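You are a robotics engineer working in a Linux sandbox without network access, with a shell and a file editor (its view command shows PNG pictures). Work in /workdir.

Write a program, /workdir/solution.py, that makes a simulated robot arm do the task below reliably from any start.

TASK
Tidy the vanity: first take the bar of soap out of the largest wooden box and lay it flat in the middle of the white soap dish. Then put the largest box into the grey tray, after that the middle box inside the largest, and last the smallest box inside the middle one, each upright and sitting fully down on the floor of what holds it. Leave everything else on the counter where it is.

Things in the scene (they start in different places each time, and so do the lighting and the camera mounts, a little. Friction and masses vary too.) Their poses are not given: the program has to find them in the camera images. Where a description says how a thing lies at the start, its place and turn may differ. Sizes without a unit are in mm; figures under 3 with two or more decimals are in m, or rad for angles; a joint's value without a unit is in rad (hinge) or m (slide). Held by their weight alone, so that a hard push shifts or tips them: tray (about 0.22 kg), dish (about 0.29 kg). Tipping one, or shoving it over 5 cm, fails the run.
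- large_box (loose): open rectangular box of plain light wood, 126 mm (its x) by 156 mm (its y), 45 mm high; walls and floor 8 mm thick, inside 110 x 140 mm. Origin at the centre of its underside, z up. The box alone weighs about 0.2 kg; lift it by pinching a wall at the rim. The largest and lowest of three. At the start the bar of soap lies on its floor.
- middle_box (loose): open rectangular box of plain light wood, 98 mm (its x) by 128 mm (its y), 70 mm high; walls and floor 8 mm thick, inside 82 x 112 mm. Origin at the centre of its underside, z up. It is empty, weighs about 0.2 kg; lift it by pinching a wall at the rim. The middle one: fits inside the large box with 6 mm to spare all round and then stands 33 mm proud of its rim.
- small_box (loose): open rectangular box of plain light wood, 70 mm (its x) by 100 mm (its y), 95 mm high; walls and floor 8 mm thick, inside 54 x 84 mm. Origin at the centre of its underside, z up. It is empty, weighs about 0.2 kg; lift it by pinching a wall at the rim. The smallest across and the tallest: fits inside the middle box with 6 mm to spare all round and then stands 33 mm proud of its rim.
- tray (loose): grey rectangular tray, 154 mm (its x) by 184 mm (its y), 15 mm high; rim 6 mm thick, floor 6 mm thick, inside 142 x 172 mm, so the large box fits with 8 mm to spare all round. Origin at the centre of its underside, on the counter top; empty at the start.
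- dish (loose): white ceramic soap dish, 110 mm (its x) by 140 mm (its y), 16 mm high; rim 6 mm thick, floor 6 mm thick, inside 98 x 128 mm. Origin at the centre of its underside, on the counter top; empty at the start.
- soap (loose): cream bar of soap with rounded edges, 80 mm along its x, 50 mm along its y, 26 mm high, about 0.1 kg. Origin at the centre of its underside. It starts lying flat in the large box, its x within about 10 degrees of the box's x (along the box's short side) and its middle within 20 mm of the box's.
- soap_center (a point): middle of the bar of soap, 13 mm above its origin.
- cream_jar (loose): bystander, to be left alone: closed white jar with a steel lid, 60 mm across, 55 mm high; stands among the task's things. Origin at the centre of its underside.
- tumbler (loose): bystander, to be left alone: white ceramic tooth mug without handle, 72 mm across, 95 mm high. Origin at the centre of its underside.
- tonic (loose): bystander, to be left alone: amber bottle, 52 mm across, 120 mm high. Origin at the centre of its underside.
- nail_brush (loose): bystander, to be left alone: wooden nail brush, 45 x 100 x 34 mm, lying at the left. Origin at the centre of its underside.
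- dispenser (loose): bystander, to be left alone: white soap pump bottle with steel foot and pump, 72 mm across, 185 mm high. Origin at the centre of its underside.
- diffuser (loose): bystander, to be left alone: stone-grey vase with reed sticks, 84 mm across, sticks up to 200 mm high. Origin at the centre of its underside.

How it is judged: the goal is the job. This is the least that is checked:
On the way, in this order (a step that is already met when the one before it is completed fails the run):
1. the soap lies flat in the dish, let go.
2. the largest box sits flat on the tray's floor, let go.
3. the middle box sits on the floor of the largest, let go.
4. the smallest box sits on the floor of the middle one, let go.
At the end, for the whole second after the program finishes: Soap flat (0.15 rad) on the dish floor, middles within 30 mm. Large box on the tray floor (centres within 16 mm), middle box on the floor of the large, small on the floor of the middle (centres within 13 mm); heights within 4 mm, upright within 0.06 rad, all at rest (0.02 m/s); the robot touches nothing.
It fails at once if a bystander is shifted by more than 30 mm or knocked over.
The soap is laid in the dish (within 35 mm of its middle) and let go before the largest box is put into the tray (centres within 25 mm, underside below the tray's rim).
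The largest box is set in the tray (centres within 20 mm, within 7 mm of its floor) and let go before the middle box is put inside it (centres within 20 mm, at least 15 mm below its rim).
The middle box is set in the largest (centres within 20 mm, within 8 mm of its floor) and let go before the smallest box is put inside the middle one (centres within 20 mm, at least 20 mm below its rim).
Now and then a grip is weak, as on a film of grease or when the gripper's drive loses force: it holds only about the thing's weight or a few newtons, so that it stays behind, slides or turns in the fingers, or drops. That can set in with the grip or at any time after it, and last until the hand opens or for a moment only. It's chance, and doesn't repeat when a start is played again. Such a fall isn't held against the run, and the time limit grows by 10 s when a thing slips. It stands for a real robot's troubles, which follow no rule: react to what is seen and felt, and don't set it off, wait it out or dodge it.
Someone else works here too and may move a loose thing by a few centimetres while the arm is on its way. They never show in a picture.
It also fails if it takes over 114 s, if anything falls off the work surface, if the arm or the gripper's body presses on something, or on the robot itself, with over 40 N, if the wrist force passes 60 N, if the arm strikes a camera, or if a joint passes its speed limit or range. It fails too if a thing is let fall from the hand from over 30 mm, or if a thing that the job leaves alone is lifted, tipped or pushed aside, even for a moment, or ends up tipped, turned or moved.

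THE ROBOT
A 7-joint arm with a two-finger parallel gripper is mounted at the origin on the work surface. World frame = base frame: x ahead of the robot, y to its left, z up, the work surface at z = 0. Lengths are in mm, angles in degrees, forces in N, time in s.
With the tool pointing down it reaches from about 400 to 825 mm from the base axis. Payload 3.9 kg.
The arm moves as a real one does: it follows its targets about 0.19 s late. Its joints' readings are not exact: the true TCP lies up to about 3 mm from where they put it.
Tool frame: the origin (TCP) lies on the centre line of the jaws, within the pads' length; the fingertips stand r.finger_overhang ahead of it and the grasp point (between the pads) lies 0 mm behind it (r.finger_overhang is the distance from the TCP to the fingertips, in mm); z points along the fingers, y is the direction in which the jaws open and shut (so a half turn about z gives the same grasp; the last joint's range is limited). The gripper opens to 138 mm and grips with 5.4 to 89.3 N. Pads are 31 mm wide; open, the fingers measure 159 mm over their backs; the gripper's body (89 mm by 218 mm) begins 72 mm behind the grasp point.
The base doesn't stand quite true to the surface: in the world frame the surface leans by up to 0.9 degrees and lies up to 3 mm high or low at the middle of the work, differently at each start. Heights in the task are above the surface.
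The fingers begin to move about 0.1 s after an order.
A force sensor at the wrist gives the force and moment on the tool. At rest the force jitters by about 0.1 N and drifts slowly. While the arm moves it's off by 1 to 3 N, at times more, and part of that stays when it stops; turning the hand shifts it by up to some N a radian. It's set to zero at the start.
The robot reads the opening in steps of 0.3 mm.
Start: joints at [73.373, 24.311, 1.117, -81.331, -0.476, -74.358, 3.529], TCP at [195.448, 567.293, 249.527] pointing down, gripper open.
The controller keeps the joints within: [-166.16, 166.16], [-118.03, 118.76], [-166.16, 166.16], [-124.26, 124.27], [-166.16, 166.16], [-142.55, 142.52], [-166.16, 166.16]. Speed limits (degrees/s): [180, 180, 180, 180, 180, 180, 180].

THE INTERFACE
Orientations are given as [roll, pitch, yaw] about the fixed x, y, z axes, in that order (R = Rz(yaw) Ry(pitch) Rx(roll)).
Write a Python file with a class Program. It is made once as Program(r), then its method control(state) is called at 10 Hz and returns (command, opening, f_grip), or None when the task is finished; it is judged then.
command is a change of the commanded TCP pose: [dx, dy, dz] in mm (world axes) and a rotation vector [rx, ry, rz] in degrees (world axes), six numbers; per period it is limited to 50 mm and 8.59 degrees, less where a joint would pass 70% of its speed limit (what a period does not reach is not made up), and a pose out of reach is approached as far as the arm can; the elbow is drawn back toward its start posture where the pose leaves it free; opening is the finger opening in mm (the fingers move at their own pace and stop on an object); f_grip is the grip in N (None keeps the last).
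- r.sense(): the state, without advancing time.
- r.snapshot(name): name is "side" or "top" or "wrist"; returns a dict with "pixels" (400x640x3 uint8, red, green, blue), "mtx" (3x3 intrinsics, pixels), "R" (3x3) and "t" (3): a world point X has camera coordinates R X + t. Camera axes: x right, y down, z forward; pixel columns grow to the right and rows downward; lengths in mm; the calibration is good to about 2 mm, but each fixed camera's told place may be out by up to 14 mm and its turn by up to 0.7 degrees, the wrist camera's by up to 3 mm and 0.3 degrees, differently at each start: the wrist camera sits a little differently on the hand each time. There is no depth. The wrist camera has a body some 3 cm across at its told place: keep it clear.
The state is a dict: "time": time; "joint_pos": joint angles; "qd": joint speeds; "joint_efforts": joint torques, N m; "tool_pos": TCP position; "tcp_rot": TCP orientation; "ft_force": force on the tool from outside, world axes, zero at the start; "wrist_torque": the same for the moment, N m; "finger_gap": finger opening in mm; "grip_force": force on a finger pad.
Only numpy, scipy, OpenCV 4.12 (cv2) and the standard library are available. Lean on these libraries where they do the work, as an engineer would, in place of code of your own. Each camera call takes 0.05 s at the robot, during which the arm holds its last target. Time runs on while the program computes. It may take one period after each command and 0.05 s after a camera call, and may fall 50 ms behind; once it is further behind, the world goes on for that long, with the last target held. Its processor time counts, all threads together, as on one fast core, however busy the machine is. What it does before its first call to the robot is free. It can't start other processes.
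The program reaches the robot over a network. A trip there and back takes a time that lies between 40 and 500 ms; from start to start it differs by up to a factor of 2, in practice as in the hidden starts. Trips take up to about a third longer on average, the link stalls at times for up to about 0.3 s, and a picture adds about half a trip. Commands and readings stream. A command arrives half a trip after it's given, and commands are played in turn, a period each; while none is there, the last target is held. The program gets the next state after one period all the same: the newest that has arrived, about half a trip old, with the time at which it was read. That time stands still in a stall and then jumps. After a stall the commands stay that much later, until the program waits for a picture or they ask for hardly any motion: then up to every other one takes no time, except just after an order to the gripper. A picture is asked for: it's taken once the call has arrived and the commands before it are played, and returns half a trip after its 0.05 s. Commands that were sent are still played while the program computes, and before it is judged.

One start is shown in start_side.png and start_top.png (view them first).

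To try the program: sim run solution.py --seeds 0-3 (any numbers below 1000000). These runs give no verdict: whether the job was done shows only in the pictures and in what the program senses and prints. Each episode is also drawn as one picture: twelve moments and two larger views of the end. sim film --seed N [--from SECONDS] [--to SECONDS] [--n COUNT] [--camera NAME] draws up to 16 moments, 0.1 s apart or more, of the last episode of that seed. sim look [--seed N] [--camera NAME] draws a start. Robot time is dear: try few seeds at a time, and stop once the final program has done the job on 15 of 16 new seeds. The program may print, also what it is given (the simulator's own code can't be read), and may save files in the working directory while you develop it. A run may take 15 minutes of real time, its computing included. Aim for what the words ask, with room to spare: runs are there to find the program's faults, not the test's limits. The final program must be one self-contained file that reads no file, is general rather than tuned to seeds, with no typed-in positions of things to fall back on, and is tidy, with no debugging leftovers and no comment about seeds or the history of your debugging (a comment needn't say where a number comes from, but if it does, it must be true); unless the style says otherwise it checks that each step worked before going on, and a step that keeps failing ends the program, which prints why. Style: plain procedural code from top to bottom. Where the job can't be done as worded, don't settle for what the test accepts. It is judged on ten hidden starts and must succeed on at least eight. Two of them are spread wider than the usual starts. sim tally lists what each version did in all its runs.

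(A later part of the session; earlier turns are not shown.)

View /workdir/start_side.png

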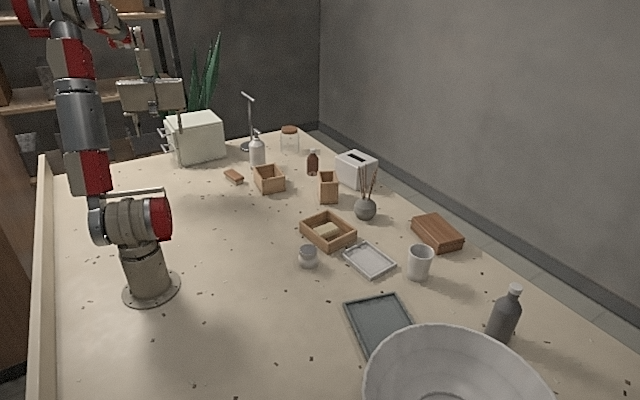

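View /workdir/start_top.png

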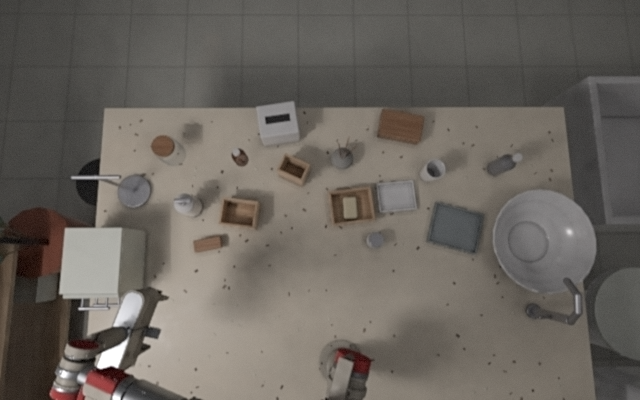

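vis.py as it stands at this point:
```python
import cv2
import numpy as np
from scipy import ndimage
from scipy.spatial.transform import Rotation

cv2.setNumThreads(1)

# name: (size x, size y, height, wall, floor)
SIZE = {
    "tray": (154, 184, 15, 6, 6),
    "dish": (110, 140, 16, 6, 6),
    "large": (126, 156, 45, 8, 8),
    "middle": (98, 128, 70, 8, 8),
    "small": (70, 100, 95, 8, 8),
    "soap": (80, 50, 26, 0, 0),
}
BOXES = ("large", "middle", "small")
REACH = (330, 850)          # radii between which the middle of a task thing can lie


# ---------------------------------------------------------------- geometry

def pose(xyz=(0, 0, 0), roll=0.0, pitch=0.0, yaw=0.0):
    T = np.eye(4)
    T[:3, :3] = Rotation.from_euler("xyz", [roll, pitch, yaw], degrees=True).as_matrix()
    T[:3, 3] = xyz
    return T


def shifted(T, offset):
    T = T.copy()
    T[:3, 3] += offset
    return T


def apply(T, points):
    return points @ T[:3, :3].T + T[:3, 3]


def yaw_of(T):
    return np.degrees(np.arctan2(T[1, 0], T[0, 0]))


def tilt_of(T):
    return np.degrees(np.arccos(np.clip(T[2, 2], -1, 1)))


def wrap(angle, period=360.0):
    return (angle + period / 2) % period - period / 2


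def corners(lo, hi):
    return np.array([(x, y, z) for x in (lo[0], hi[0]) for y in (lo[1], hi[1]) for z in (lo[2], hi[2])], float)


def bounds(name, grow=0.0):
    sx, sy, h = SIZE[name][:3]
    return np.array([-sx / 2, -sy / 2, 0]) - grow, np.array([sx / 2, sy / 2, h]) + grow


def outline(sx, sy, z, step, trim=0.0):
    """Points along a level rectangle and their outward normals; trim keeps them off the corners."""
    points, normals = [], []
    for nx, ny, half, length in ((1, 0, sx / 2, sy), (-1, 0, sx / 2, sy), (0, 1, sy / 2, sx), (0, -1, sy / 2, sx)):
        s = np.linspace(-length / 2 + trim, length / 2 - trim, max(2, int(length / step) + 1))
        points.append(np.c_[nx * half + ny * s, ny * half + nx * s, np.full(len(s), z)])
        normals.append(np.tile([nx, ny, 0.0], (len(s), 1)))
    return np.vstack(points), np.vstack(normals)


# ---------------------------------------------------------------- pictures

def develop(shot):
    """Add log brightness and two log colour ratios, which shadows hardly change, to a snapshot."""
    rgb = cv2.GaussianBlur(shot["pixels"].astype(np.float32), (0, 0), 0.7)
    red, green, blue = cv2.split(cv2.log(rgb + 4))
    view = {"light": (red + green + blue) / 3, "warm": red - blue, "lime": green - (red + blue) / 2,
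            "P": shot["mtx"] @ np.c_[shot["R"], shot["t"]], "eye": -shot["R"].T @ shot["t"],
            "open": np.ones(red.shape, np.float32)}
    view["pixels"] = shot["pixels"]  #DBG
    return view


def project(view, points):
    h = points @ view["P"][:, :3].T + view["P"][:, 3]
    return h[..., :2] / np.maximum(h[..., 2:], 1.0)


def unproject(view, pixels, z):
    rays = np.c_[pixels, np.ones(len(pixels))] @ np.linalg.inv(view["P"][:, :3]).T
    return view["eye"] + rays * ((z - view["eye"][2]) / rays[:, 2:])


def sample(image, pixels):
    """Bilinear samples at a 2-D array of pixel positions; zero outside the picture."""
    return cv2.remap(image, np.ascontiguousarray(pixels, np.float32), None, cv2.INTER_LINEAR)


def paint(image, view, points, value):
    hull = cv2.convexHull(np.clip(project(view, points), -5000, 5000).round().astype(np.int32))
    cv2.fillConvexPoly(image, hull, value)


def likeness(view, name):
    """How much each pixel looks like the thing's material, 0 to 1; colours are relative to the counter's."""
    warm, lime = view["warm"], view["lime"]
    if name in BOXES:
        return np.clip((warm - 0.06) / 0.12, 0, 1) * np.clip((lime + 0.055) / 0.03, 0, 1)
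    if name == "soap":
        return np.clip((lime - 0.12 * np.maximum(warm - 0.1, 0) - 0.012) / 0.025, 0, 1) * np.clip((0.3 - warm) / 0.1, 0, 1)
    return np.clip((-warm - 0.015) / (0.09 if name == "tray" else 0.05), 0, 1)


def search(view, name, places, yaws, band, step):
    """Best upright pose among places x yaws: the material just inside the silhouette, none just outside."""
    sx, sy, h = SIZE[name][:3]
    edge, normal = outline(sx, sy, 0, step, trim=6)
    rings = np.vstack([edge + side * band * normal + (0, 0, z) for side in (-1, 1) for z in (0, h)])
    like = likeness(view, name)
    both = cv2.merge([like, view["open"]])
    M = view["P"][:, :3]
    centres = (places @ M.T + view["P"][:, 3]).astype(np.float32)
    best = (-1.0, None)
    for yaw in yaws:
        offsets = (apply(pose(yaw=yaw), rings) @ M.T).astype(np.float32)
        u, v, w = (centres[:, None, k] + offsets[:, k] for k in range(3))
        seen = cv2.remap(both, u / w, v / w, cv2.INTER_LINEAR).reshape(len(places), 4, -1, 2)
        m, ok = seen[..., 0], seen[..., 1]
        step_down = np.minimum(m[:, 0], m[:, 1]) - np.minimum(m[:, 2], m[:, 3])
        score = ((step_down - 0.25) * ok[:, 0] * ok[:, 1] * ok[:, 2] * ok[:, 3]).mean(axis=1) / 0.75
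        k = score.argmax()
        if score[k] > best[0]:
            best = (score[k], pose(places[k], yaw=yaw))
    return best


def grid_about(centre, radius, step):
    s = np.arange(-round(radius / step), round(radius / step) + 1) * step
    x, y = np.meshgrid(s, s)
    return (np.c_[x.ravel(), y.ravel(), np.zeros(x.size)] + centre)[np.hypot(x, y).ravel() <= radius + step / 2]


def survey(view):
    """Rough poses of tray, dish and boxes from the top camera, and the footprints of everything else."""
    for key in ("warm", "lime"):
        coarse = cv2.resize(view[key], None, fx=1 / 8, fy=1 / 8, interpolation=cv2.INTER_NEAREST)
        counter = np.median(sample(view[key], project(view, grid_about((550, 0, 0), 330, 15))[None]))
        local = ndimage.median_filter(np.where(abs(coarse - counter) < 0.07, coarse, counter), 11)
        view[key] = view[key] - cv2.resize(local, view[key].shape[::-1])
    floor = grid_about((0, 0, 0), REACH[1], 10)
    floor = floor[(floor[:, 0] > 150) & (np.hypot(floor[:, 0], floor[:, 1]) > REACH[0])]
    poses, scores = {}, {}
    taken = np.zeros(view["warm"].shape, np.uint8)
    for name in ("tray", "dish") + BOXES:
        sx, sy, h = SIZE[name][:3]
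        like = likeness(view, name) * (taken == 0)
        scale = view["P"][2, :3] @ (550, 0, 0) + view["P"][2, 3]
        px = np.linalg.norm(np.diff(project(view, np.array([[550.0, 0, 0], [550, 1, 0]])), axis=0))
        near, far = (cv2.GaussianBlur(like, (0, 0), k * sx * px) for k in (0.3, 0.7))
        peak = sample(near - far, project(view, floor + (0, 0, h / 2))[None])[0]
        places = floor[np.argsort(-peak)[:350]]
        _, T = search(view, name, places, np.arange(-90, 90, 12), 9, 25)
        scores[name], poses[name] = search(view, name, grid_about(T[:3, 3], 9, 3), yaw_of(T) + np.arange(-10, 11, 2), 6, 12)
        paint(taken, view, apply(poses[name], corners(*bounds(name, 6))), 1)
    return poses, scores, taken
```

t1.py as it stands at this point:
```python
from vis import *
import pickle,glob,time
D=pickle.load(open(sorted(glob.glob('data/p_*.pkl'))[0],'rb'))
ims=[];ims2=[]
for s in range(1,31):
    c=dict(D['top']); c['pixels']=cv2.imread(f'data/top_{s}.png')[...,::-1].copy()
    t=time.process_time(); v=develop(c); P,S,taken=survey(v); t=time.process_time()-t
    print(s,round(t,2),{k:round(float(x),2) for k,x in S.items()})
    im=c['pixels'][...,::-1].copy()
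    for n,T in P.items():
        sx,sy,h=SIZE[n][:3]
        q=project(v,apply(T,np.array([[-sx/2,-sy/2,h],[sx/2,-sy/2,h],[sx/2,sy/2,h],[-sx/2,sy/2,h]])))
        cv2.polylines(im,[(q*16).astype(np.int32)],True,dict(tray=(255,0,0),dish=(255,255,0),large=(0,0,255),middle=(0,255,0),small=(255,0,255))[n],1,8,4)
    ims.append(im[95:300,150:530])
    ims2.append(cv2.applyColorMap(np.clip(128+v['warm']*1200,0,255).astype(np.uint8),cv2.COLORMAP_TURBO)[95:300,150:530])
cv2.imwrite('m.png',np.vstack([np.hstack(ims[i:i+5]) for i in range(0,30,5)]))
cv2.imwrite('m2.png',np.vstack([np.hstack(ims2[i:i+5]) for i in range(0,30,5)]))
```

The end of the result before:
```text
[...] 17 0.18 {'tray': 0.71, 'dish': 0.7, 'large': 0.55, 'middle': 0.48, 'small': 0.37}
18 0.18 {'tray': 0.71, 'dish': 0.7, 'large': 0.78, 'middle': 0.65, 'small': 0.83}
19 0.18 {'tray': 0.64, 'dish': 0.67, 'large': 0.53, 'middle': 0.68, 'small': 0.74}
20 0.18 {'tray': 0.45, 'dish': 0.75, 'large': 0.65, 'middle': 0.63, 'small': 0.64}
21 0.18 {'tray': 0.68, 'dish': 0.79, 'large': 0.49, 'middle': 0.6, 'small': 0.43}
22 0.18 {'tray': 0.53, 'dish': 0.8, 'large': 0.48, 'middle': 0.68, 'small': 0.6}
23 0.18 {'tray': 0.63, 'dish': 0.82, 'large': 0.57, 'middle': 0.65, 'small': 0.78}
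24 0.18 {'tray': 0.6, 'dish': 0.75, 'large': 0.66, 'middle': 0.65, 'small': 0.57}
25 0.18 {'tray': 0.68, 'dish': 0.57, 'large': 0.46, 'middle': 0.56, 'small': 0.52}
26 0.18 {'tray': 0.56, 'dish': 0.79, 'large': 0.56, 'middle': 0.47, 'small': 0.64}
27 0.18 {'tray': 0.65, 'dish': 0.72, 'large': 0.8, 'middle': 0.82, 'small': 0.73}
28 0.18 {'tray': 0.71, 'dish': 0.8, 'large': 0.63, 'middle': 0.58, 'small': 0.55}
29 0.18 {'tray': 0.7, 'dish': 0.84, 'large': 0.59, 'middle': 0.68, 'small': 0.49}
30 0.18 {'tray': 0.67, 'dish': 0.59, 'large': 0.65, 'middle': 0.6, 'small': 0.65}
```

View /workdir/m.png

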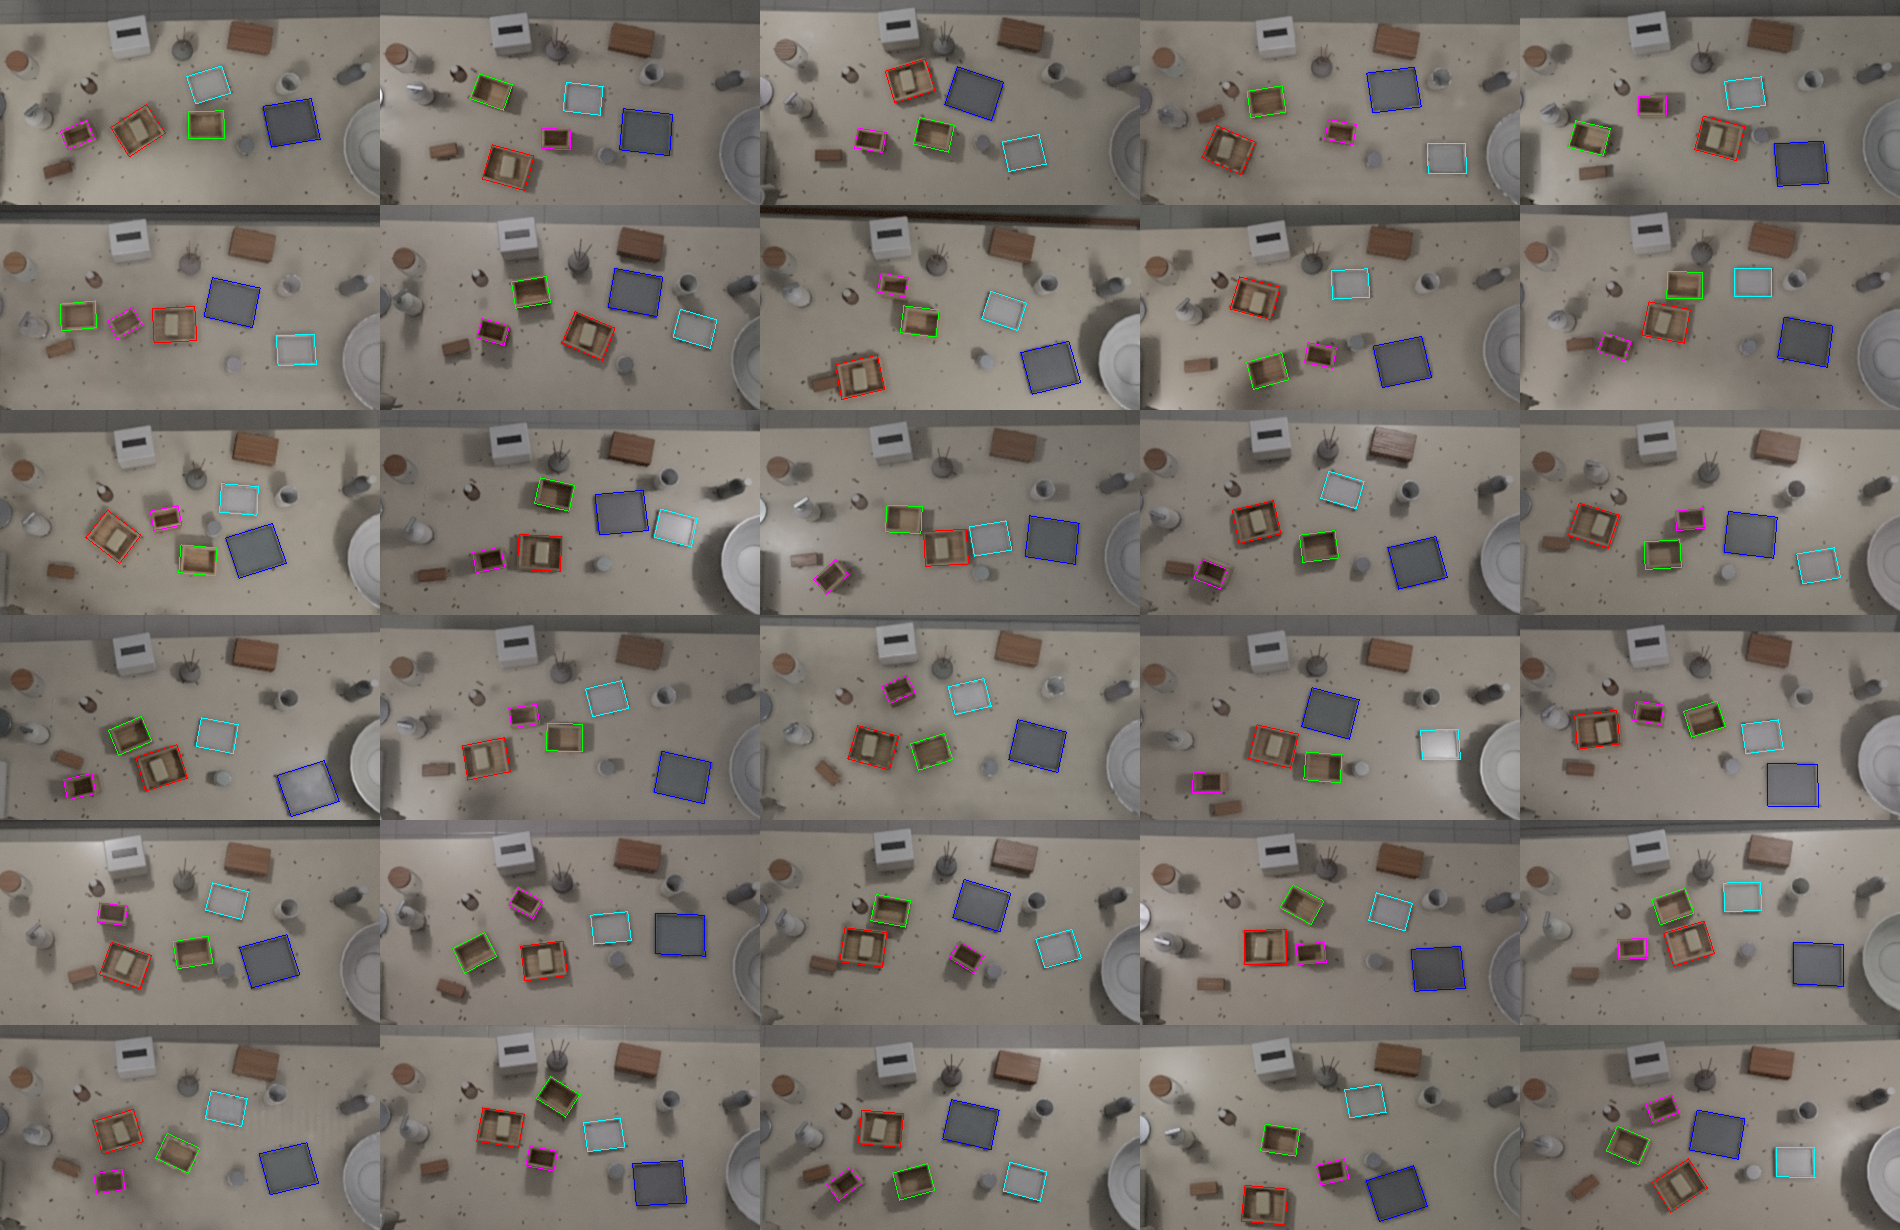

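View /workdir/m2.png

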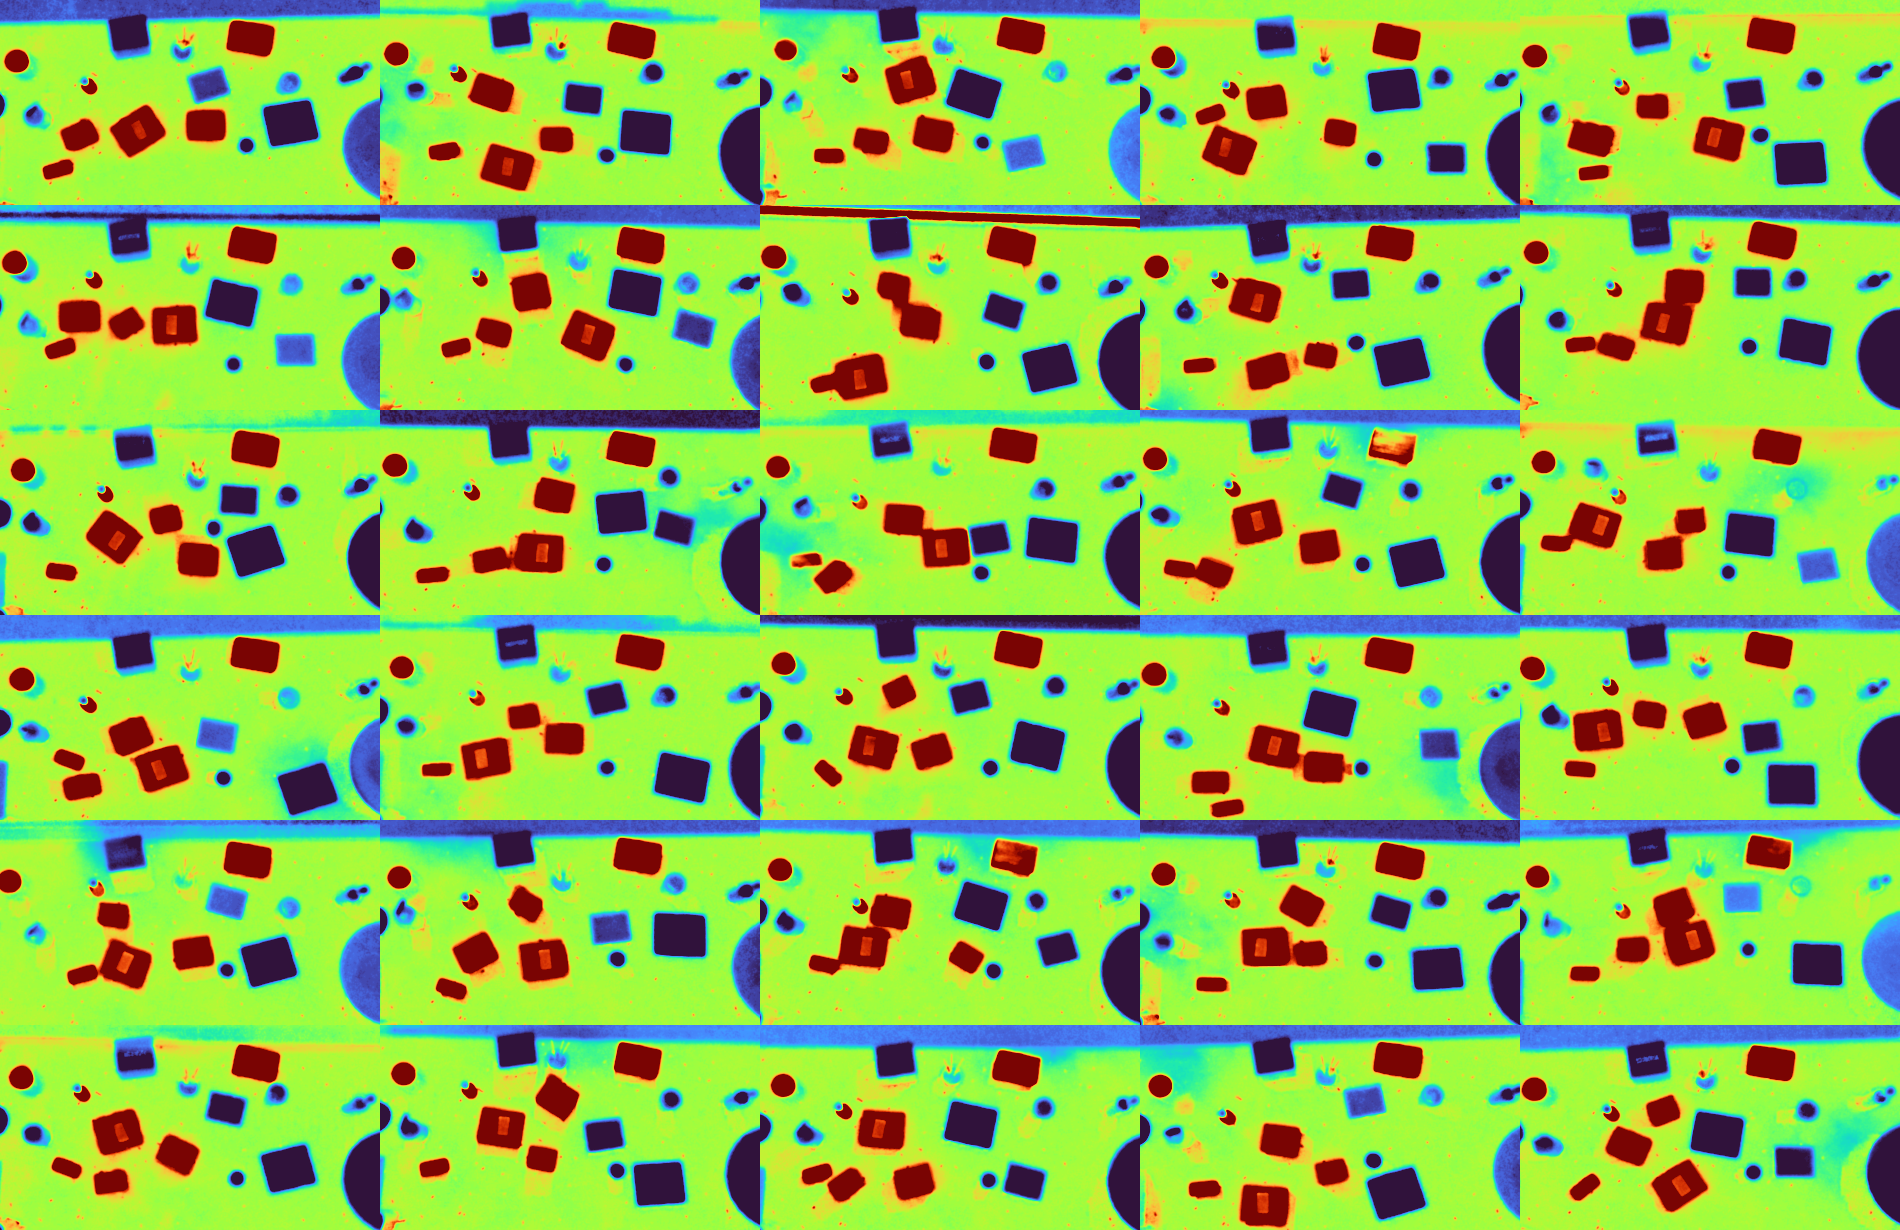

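```bash
cd /workdir; python3 - <<'E'
s=open('vis.py').read()
s=s.replace("np.clip((warm - 0.06) / 0.12, 0, 1)","np.clip((warm - 0.08) / 0.14, 0, 1)")
s=s.replace("        scale = view[\"P\"][2, :3] @ (550, 0, 0) + view[\"P\"][2, 3]\n","")
s=s.replace("bounds(name, 6))), 1)\n    return poses, scores, taken","bounds(name, 7))), 1)\n    return poses, scores, bystanders(view, taken)")
s+='''

def bystanders(view, taken):
    """Rim points (x, y, height) of whatever else stands on the counter; only brush and jar count as low."""
    def disc(size):
        return cv2.getStructuringElement(cv2.MORPH_ELLIPSE, (size, size))

    light = cv2.medianBlur(view["light"], 5)
    edges = cv2.morphologyEx(light, cv2.MORPH_GRADIENT, disc(3)) > 0.13
    warm = view["warm"] - cv2.GaussianBlur(np.clip(view["warm"], -0.05, 0.05), (0, 0), 12)
    coloured = (warm < -0.035) | (warm > 0.11) | (view["lime"] < -0.035)
    free = cv2.dilate(taken, disc(3)) == 0
    mask = cv2.morphologyEx(((edges | coloured) & free).astype(np.uint8), cv2.MORPH_CLOSE, disc(5))
    mask = cv2.morphologyEx((ndimage.binary_fill_holes(mask | taken) & free).astype(np.uint8), cv2.MORPH_OPEN, disc(7))
    height = mask.astype(np.float32) * TALL
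    lids = []
    for low, colour in ((34, (view["warm"] > 0.12) & (view["lime"] < -0.02)), (55, view["warm"] < -0.07)):
        blobs = cv2.morphologyEx((colour & (taken == 0)).astype(np.uint8), cv2.MORPH_OPEN, disc(5))
        found = []
        for contour in cv2.findContours(blobs, cv2.RETR_EXTERNAL, cv2.CHAIN_APPROX_NONE)[0]:
            centre, size, _ = cv2.minAreaRect(unproject(view, contour[:, 0], low)[:, :2].astype(np.float32))
            short, long = sorted(size)
            fits = 30 < short < 60 and 75 < long < 120 if low == 34 else 45 < short and long < 80
            if fits:
                found.append((np.hypot(*centre), contour))
        if found:
            patch = cv2.drawContours(np.zeros_like(mask), [min(found, key=lambda f: f[0])[1]], 0, 1, -1)
            height[cv2.dilate(patch, disc(15 if low == 55 else 11)) > 0] = 0
            height[cv2.dilate(patch, disc(3)) > 0] = low
    view["height"] = height  #DBG
    x, y = np.meshgrid(np.arange(250, 1000, 6.0), np.arange(-750, 750, 6.0))
    cells = np.dstack([x, y, np.zeros_like(x)])
    foot, waist = (cv2.remap(height, project(view, cells + (0, 0, z)).astype(np.float32), None, cv2.INTER_NEAREST)
                   for z in (15, 45))
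    cells[..., 2] = np.minimum(foot, waist)
    return cells[(cells[..., 2] > cv2.erode(cells[..., 2], disc(3))) | ((cells[..., 2] > 0) & (x % 30 == 10) & (y % 30 == 0))]


def model_edges(name, T, eye):
    """Visible edges of a thing: points, directions along them and whether they bound its silhouette."""
    sx, sy, h, wall = SIZE[name][:4]
    eye = apply(np.linalg.inv(T), eye)
    rim, normal = outline(sx, sy, h, 5, trim=5)
    inner, inward = outline(sx - 2 * wall, sy - 2 * wall, h, 5, trim=4)
    facing = ((eye - rim) * normal).sum(axis=1)
    side_seen = facing > 0
    wide = facing * h / (eye[2] - h) > 3
    points = [rim, inner, rim[wide] - (0, 0, h)]
    normals = [normal, inward, normal[wide]]
    bounding = [~side_seen, np.zeros(len(inner), bool), np.ones(wide.sum(), bool)]
    return np.vstack(points), np.vstack(normals), np.concatenate(bounding)


def refine(view, name, T, sigma, reaches, colour=True):
    """Fit a thing's 6-D pose to edges in the picture; sigma is how far (mm, degrees) it may be from T.

    Returns the pose, the share of its unhidden edge points that lie on an edge, and their number."""
    sx, sy, h = SIZE[name][:3]
    pivot = np.array([0, 0, h / 2])
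    like = likeness(view, name)
    weight = 1 / np.array(sigma, float)

    def moved(x):
        D = np.eye(4)
        D[:3, :3] = Rotation.from_rotvec(x[3:], degrees=True).as_matrix()
        D[:3, 3] = x[:3] + pivot - D[:3, :3] @ pivot
        return T @ D

    x = np.zeros(6)
    share, count = 0.0, 0
    for reach in reaches:
        points, normals, bounding = model_edges(name, moved(x), view["eye"])
        at = project(view, apply(moved(x), points))
        along = project(view, apply(moved(x), points + np.cross(normals, (0, 0, 1)))) - at
        along /= np.linalg.norm(along, axis=1, keepdims=True)
        across = along[:, ::-1] * (1, -1)
        across *= np.sign(((project(view, apply(moved(x), points + normals)) - at) * across).sum(axis=1))[:, None]
        s = np.arange(-reach - 1, reach + 1.01, 0.5)
        lines = at[:, None] + s[:, None] * across[:, None]
        usable = sample(view["open"], lines).min(axis=1) > 0.99
        if reach > 4 and colour:
            usable &= bounding
        if usable.sum() < 12:
            return T, 0.0, 0

        def slope(image):
            profile = sum(sample(image, lines + k * along[:, None]) for k in (-3, -1.5, 0, 1.5, 3)) / 5
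            return (profile[:, 3:-1] - profile[:, 1:-3])

        bright = abs(slope(view["light"]))
        strength = np.minimum(bright, 0.04 + 0.25 * bright)
        if colour:
            fall = np.maximum(-slope(like), 0) * bounding[:, None]
            strength = fall * 0.5 if reach > 4 else strength * (1 + 3 * fall)
        s = s[2:-2]
        k = (strength * np.exp(-0.5 * (s / reach) ** 2)).argmax(axis=1).clip(1, len(s) - 2)
        rows = np.arange(len(k))
        a, b, c = strength[rows, k - 1], strength[rows, k], strength[rows, k + 1]
        good = usable & (b > 0.012) & (b >= a) & (b >= c)
        offset = s[k] + 0.25 * (a - c) / np.minimum(a - 2 * b + c, -1e-6)
        target = (at + offset[:, None] * across)[good]
        trust = np.minimum(b[good] / 0.04, 1)

        def misfit(x):
            return ((project(view, apply(moved(x), points[good])) - target) * across[good]).sum(axis=1)

        base = misfit(x)
        J = np.column_stack([(misfit(x + 0.1 * e) - base) / 0.1 for e in np.eye(6)])
        dx = np.zeros(6)
        for scale in (reach, reach / 2, reach / 4, reach / 4):
            w = 0.25 * trust / (1 + ((base + J @ dx) / max(scale, 0.6)) ** 2) ** 2
            dx = -np.linalg.solve((J.T * w) @ J + np.diag(weight ** 2), (J.T * w) @ base + weight ** 2 * x)
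        x = x + dx
        count = int(usable.sum())
        share = (abs(base + J @ dx) < 1).sum() / count
    view.setdefault("dbg", []).append((name, moved(x), at[usable], target, abs(base + J @ dx) < 1))  #DBG
    return moved(x), share, count


def hide_hand(view, tool, gap):
    """Mark the pixels that the gripper covers."""
    paint(view["open"], view, apply(tool, corners((-40, -115, -120), (20, 115, -64))), 0)
    for side in (-1, 1):
        tip = corners((-13, side * (gap / 2 - 3), 13), (13, side * (gap / 2 + 10), 13))
        root = corners((-19, side * (gap / 2 - 3), -70), (19, side * (gap / 2 + 20), -10))
        paint(view["open"], view, apply(tool, np.vstack([tip, root])), 0)
    view["open"][[0, 1, -2, -1]] = 0
    view["open"][:, [0, 1, -2, -1]] = 0
'''
s=s.replace('REACH = (330','TALL = 200                  # height taken for a bystander that is not known to be low\nREACH = (330')
open('vis.py','w').write(s)
s=open('t1.py').read()
s=s.replace("    ims.append(im","    q=project(v,taken*(1,1,0)).astype(int); ok=(q[:,0]>0)&(q[:,0]<640)&(q[:,1]>0)&(q[:,1]<400)\n    for (a,b),z in zip(q[ok],taken[ok,2]): im[b,a]=(0,0,255) if z>100 else (0,255,0) if z>50 else (255,0,0)\n    ims.append(im")
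open('t1.py','w').write(s)
E
OMP_NUM_THREADS=1 python3 t1.py | tail -3
cat > dbg.py <<'E'
import cv2,numpy as np
def draw(v,text=''):
    im=v['pixels'][...,::-1].astype(np.float32)*(0.6+0.4*v['open'][...,None]); im=im.astype(np.uint8).copy()
    for name,T,at,tg,inl in v.get('dbg',[]):
        for p in at.round().astype(int):
            if 0<=p[0]<640 and 0<=p[1]<400: im[p[1],p[0]]=(255,0,0)
        for p,i in zip(tg,inl): cv2.circle(im,tuple((p*16).astype(int)),16,(0,255,0) if i else (0,0,255),-1,8,4)
    cv2.putText(im,text,(5,390),0,0.5,(255,255,255),1)
    return im
E
cat > t2.py <<'E'
from vis import *
from dbg import draw
import pickle,glob,time
np.set_printoptions(precision=1,suppress=True)
ims=[]
for f in sorted(glob.glob('data/p_*.pkl')):
    D=pickle.load(open(f,'rb')); v=develop(D['top']); P,S,ob=survey(v)
    out={n:[] for n in P}
    for i,(c,st) in enumerate(D['w']):
        v=develop(c)
        for k in ('warm','lime'): v[k]-=np.median(v[k][:280:4,::4])
        hide_hand(v,pose(st['tool_pos'],*st['tcp_rot']),st['finger_gap'])
        for n,T in P.items():
            t=time.process_time()
            sc,T1=search(v,n,grid_about(T[:3,3],50,5),yaw_of(T)+np.arange(-12,13,3),5,12)
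            if sc<0.35: continue
            T2,sh,ct=refine(v,n,T1,(8,8,6,.7,.7,5),(8,5,3,2,2))
            out[n].append(f"   {i} {sc:.2f} {sh:.2f} {ct} {T2[:3,3]} {yaw_of(T2):.1f} tilt {T2[:2,2]*57.3} {time.process_time()-t:.3f}")
        if i<3: ims.append(draw(v))
    for n in P: print(n,P[n][:3,3],yaw_of(P[n]).round(1)); print('\n'.join(out[n]))
cv2.imwrite('m2.png',np.vstack([np.hstack(ims[i:i+3]) for i in range(0,12,3)]))
E
OMP_NUM_THREADS=1 python3 t2.py
```

View /workdir/m.png

View /workdir/m2.png

```text
28 0.37 {'tray': 0.71, 'dish': 0.8, 'large': 0.47, 'middle': 0.46, 'small': 0.4}
29 0.2 {'tray': 0.7, 'dish': 0.84, 'large': 0.53, 'middle': 0.56, 'small': 0.36}
30 0.2 {'tray': 0.67, 'dish': 0.59, 'large': 0.51, 'middle': 0.43, 'small': 0.43}
tray [ 520. -356.    0.] 8.0
   3 1.00 0.74 264 [ 530.3 -375.6    0.1] 8.9 tilt [0.1 0.1] 0.026
dish [670. -53.   0.] 16.0
   2 0.75 0.91 156 [681.3 -78.6  -3.1] 16.0 tilt [0.1 0. ] 0.019
   3 0.84 0.81 177 [681.6 -73.   -2.2] 16.0 tilt [0.2 0.1] 0.017
   4 0.83 0.72 193 [682.1 -70.4  -2.5] 16.0 tilt [ 0.1 -0.2] 0.018
large [500. 214.   0.] 30.0
   0 0.54 0.40 182 [510.  191.9   0.2] 32.9 tilt [-0.1  0.1] 0.020
   1 0.49 0.64 169 [515.9 195.5   1.5] 32.3 tilt [-0.1  0.2] 0.024
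   4 0.63 0.47 224 [512.2 204.5  -4.3] 32.3 tilt [ 0.1 -0. ] 0.021
middle [510. -30.   0.] 0.0
   2 0.44 0.47 133 [521.8 -61.1  -2.5] -0.2 tilt [-0. -0.] 0.030
   3 0.69 0.53 192 [521.8 -55.8  -3.2] 0.0 tilt [0.1 0. ] 0.016
   4 0.51 0.79 170 [523.  -48.6  -1.5] 0.0 tilt [-0. -0.] 0.016
small [484. 423.   0.] 24.0
   0 0.61 0.72 149 [495.7 398.2  -2.4] 21.0 tilt [0.2 0. ] 0.017
tray [634. -77.   0.] -18.0
   1 0.44 0.52 145 [634.8 -67.5  -1. ] -17.2 tilt [ 0. -0.] 0.019
   2 0.67 0.94 176 [635.8 -66.2  -0.8] -17.1 tilt [-0.  0.] 0.023
   3 0.92 0.83 264 [635.9 -64.5  -0.8] -17.0 tilt [-0.2  0.1] 0.021
   4 0.98 0.80 295 [635.6 -61.9  -4.4] -17.2 tilt [-0.4 -0.5] 0.023
dish [ 413. -263.    0.] 14.0
   2 0.50 0.79 173 [ 415.1 -252.8   -6.6] 13.4 tilt [-0.3 -0.1] 0.016
large [674. 163.   0.] 18.0
   1 0.52 0.70 155 [676.2 176.2   1.9] 18.1 tilt [-0. -0.] 0.020
   4 0.60 0.57 178 [675.3 179.2   0.8] 17.8 tilt [-0. -0.] 0.023
middle [470.  73.   0.] -10.0
   1 0.78 0.82 190 [476.8  85.3  -4.6] -9.4 tilt [-0.5  0.1] 0.016
   4 0.38 0.86 104 [477.9  88.4   1.1] -9.2 tilt [-0.3  0. ] 0.020
small [440. 297.   0.] -8.0
   0 0.79 0.80 161 [446.1 310.3  -2.6] -8.7 tilt [-0.4 -0.2] 0.014
tray [ 660. -227.    0.] 6.0
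   2 0.79 0.72 216 [ 677.5 -230.9    0.1] 7.3 tilt [0.  0.1] 0.030
   3 0.66 0.77 185 [ 677.6 -229.4    0.1] 7.3 tilt [0. 0.] 0.035
dish [ 404. -413.    0.] -0.0
   3 0.48 0.57 135 [ 413.7 -423.2   -5.6] 0.2 tilt [ 0.1 -0.2] 0.027
large [427. 386.   0.] -20.0
   0 0.84 0.82 247 [437.  384.7  -1.6] -21.7 tilt [ 0. -0.] 0.032
middle [606. 250.   0.] 8.0
   0 0.62 0.76 139 [616.5 250.9  -0. ] 9.8 tilt [ 0.  -0.1] 0.023
   1 0.40 0.77 82 [616.5 248.4   0.3] 9.5 tilt [-0.   0.2] 0.031
   4 1.00 0.83 192 [616.8 251.6  -1.7] 9.5 tilt [0. 0.] 0.026
small [493. -17.   0.] -10.0
   2 0.40 0.61 79 [504.7 -22.4  -0.8] -8.4 tilt [0.3 0.2] 0.028
   3 0.88 0.85 156 [504.2 -20.   -1.4] -8.1 tilt [0.2 0.2] 0.023
   4 0.43 0.78 105 [505.5 -18.4  -0.6] -7.6 tilt [ 0.1 -0.1] 0.022
tray [ 517. -290.    0.] -6.0
   2 0.44 0.83 154 [ 510.6 -295.2   -3.3] -5.2 tilt [-0.1  0. ] 0.019
   3 0.81 0.71 233 [ 506.1 -292.6   -5.6] -5.3 tilt [ 0.  -0.2] 0.019
   4 0.39 0.53 136 [ 506.  -290.7   -3.6] -4.9 tilt [-0.2  0.1] 0.027
dish [643. -56.   0.] -6.0
   1 0.45 0.77 108 [632.2 -57.5  -0.7] -6.4 tilt [0.  0.1] 0.016
   2 0.66 0.94 134 [632.8 -59.7  -2.5] -6.4 tilt [-0. -0.] 0.018
   3 0.99 0.79 219 [629.3 -57.2  -2.6] -6.3 tilt [-0. -0.] 0.016
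   4 0.99 0.82 219 [628.5 -53.8  -2.5] -6.4 tilt [-0.1 -0.4] 0.016
large [383. 223.   0.] -16.0
   0 0.56 0.72 176 [371.6 221.8  -2.7] -15.5 tilt [-0.  -0.1] 0.030
   1 0.47 0.70 150 [372.  220.4  -4.4] -15.4 tilt [-0.  -0.1] 0.024
middle [654. 290.   0.] -18.0
   0 0.87 0.77 181 [644.  285.3  -1.3] -18.7 tilt [-0.1  0. ] 0.025
   4 0.96 0.75 192 [641.3 287.8  -1. ] -18.5 tilt [0.  0.2] 0.017
small [483.  47.   0.] -0.0
   1 0.63 0.83 123 [475.6  45.   -4.6] 0.9 tilt [-0.3  0.1] 0.014
   3 0.40 0.87 106 [473.1  46.2  -2.5] 0.9 tilt [-0. -0.] 0.014
```

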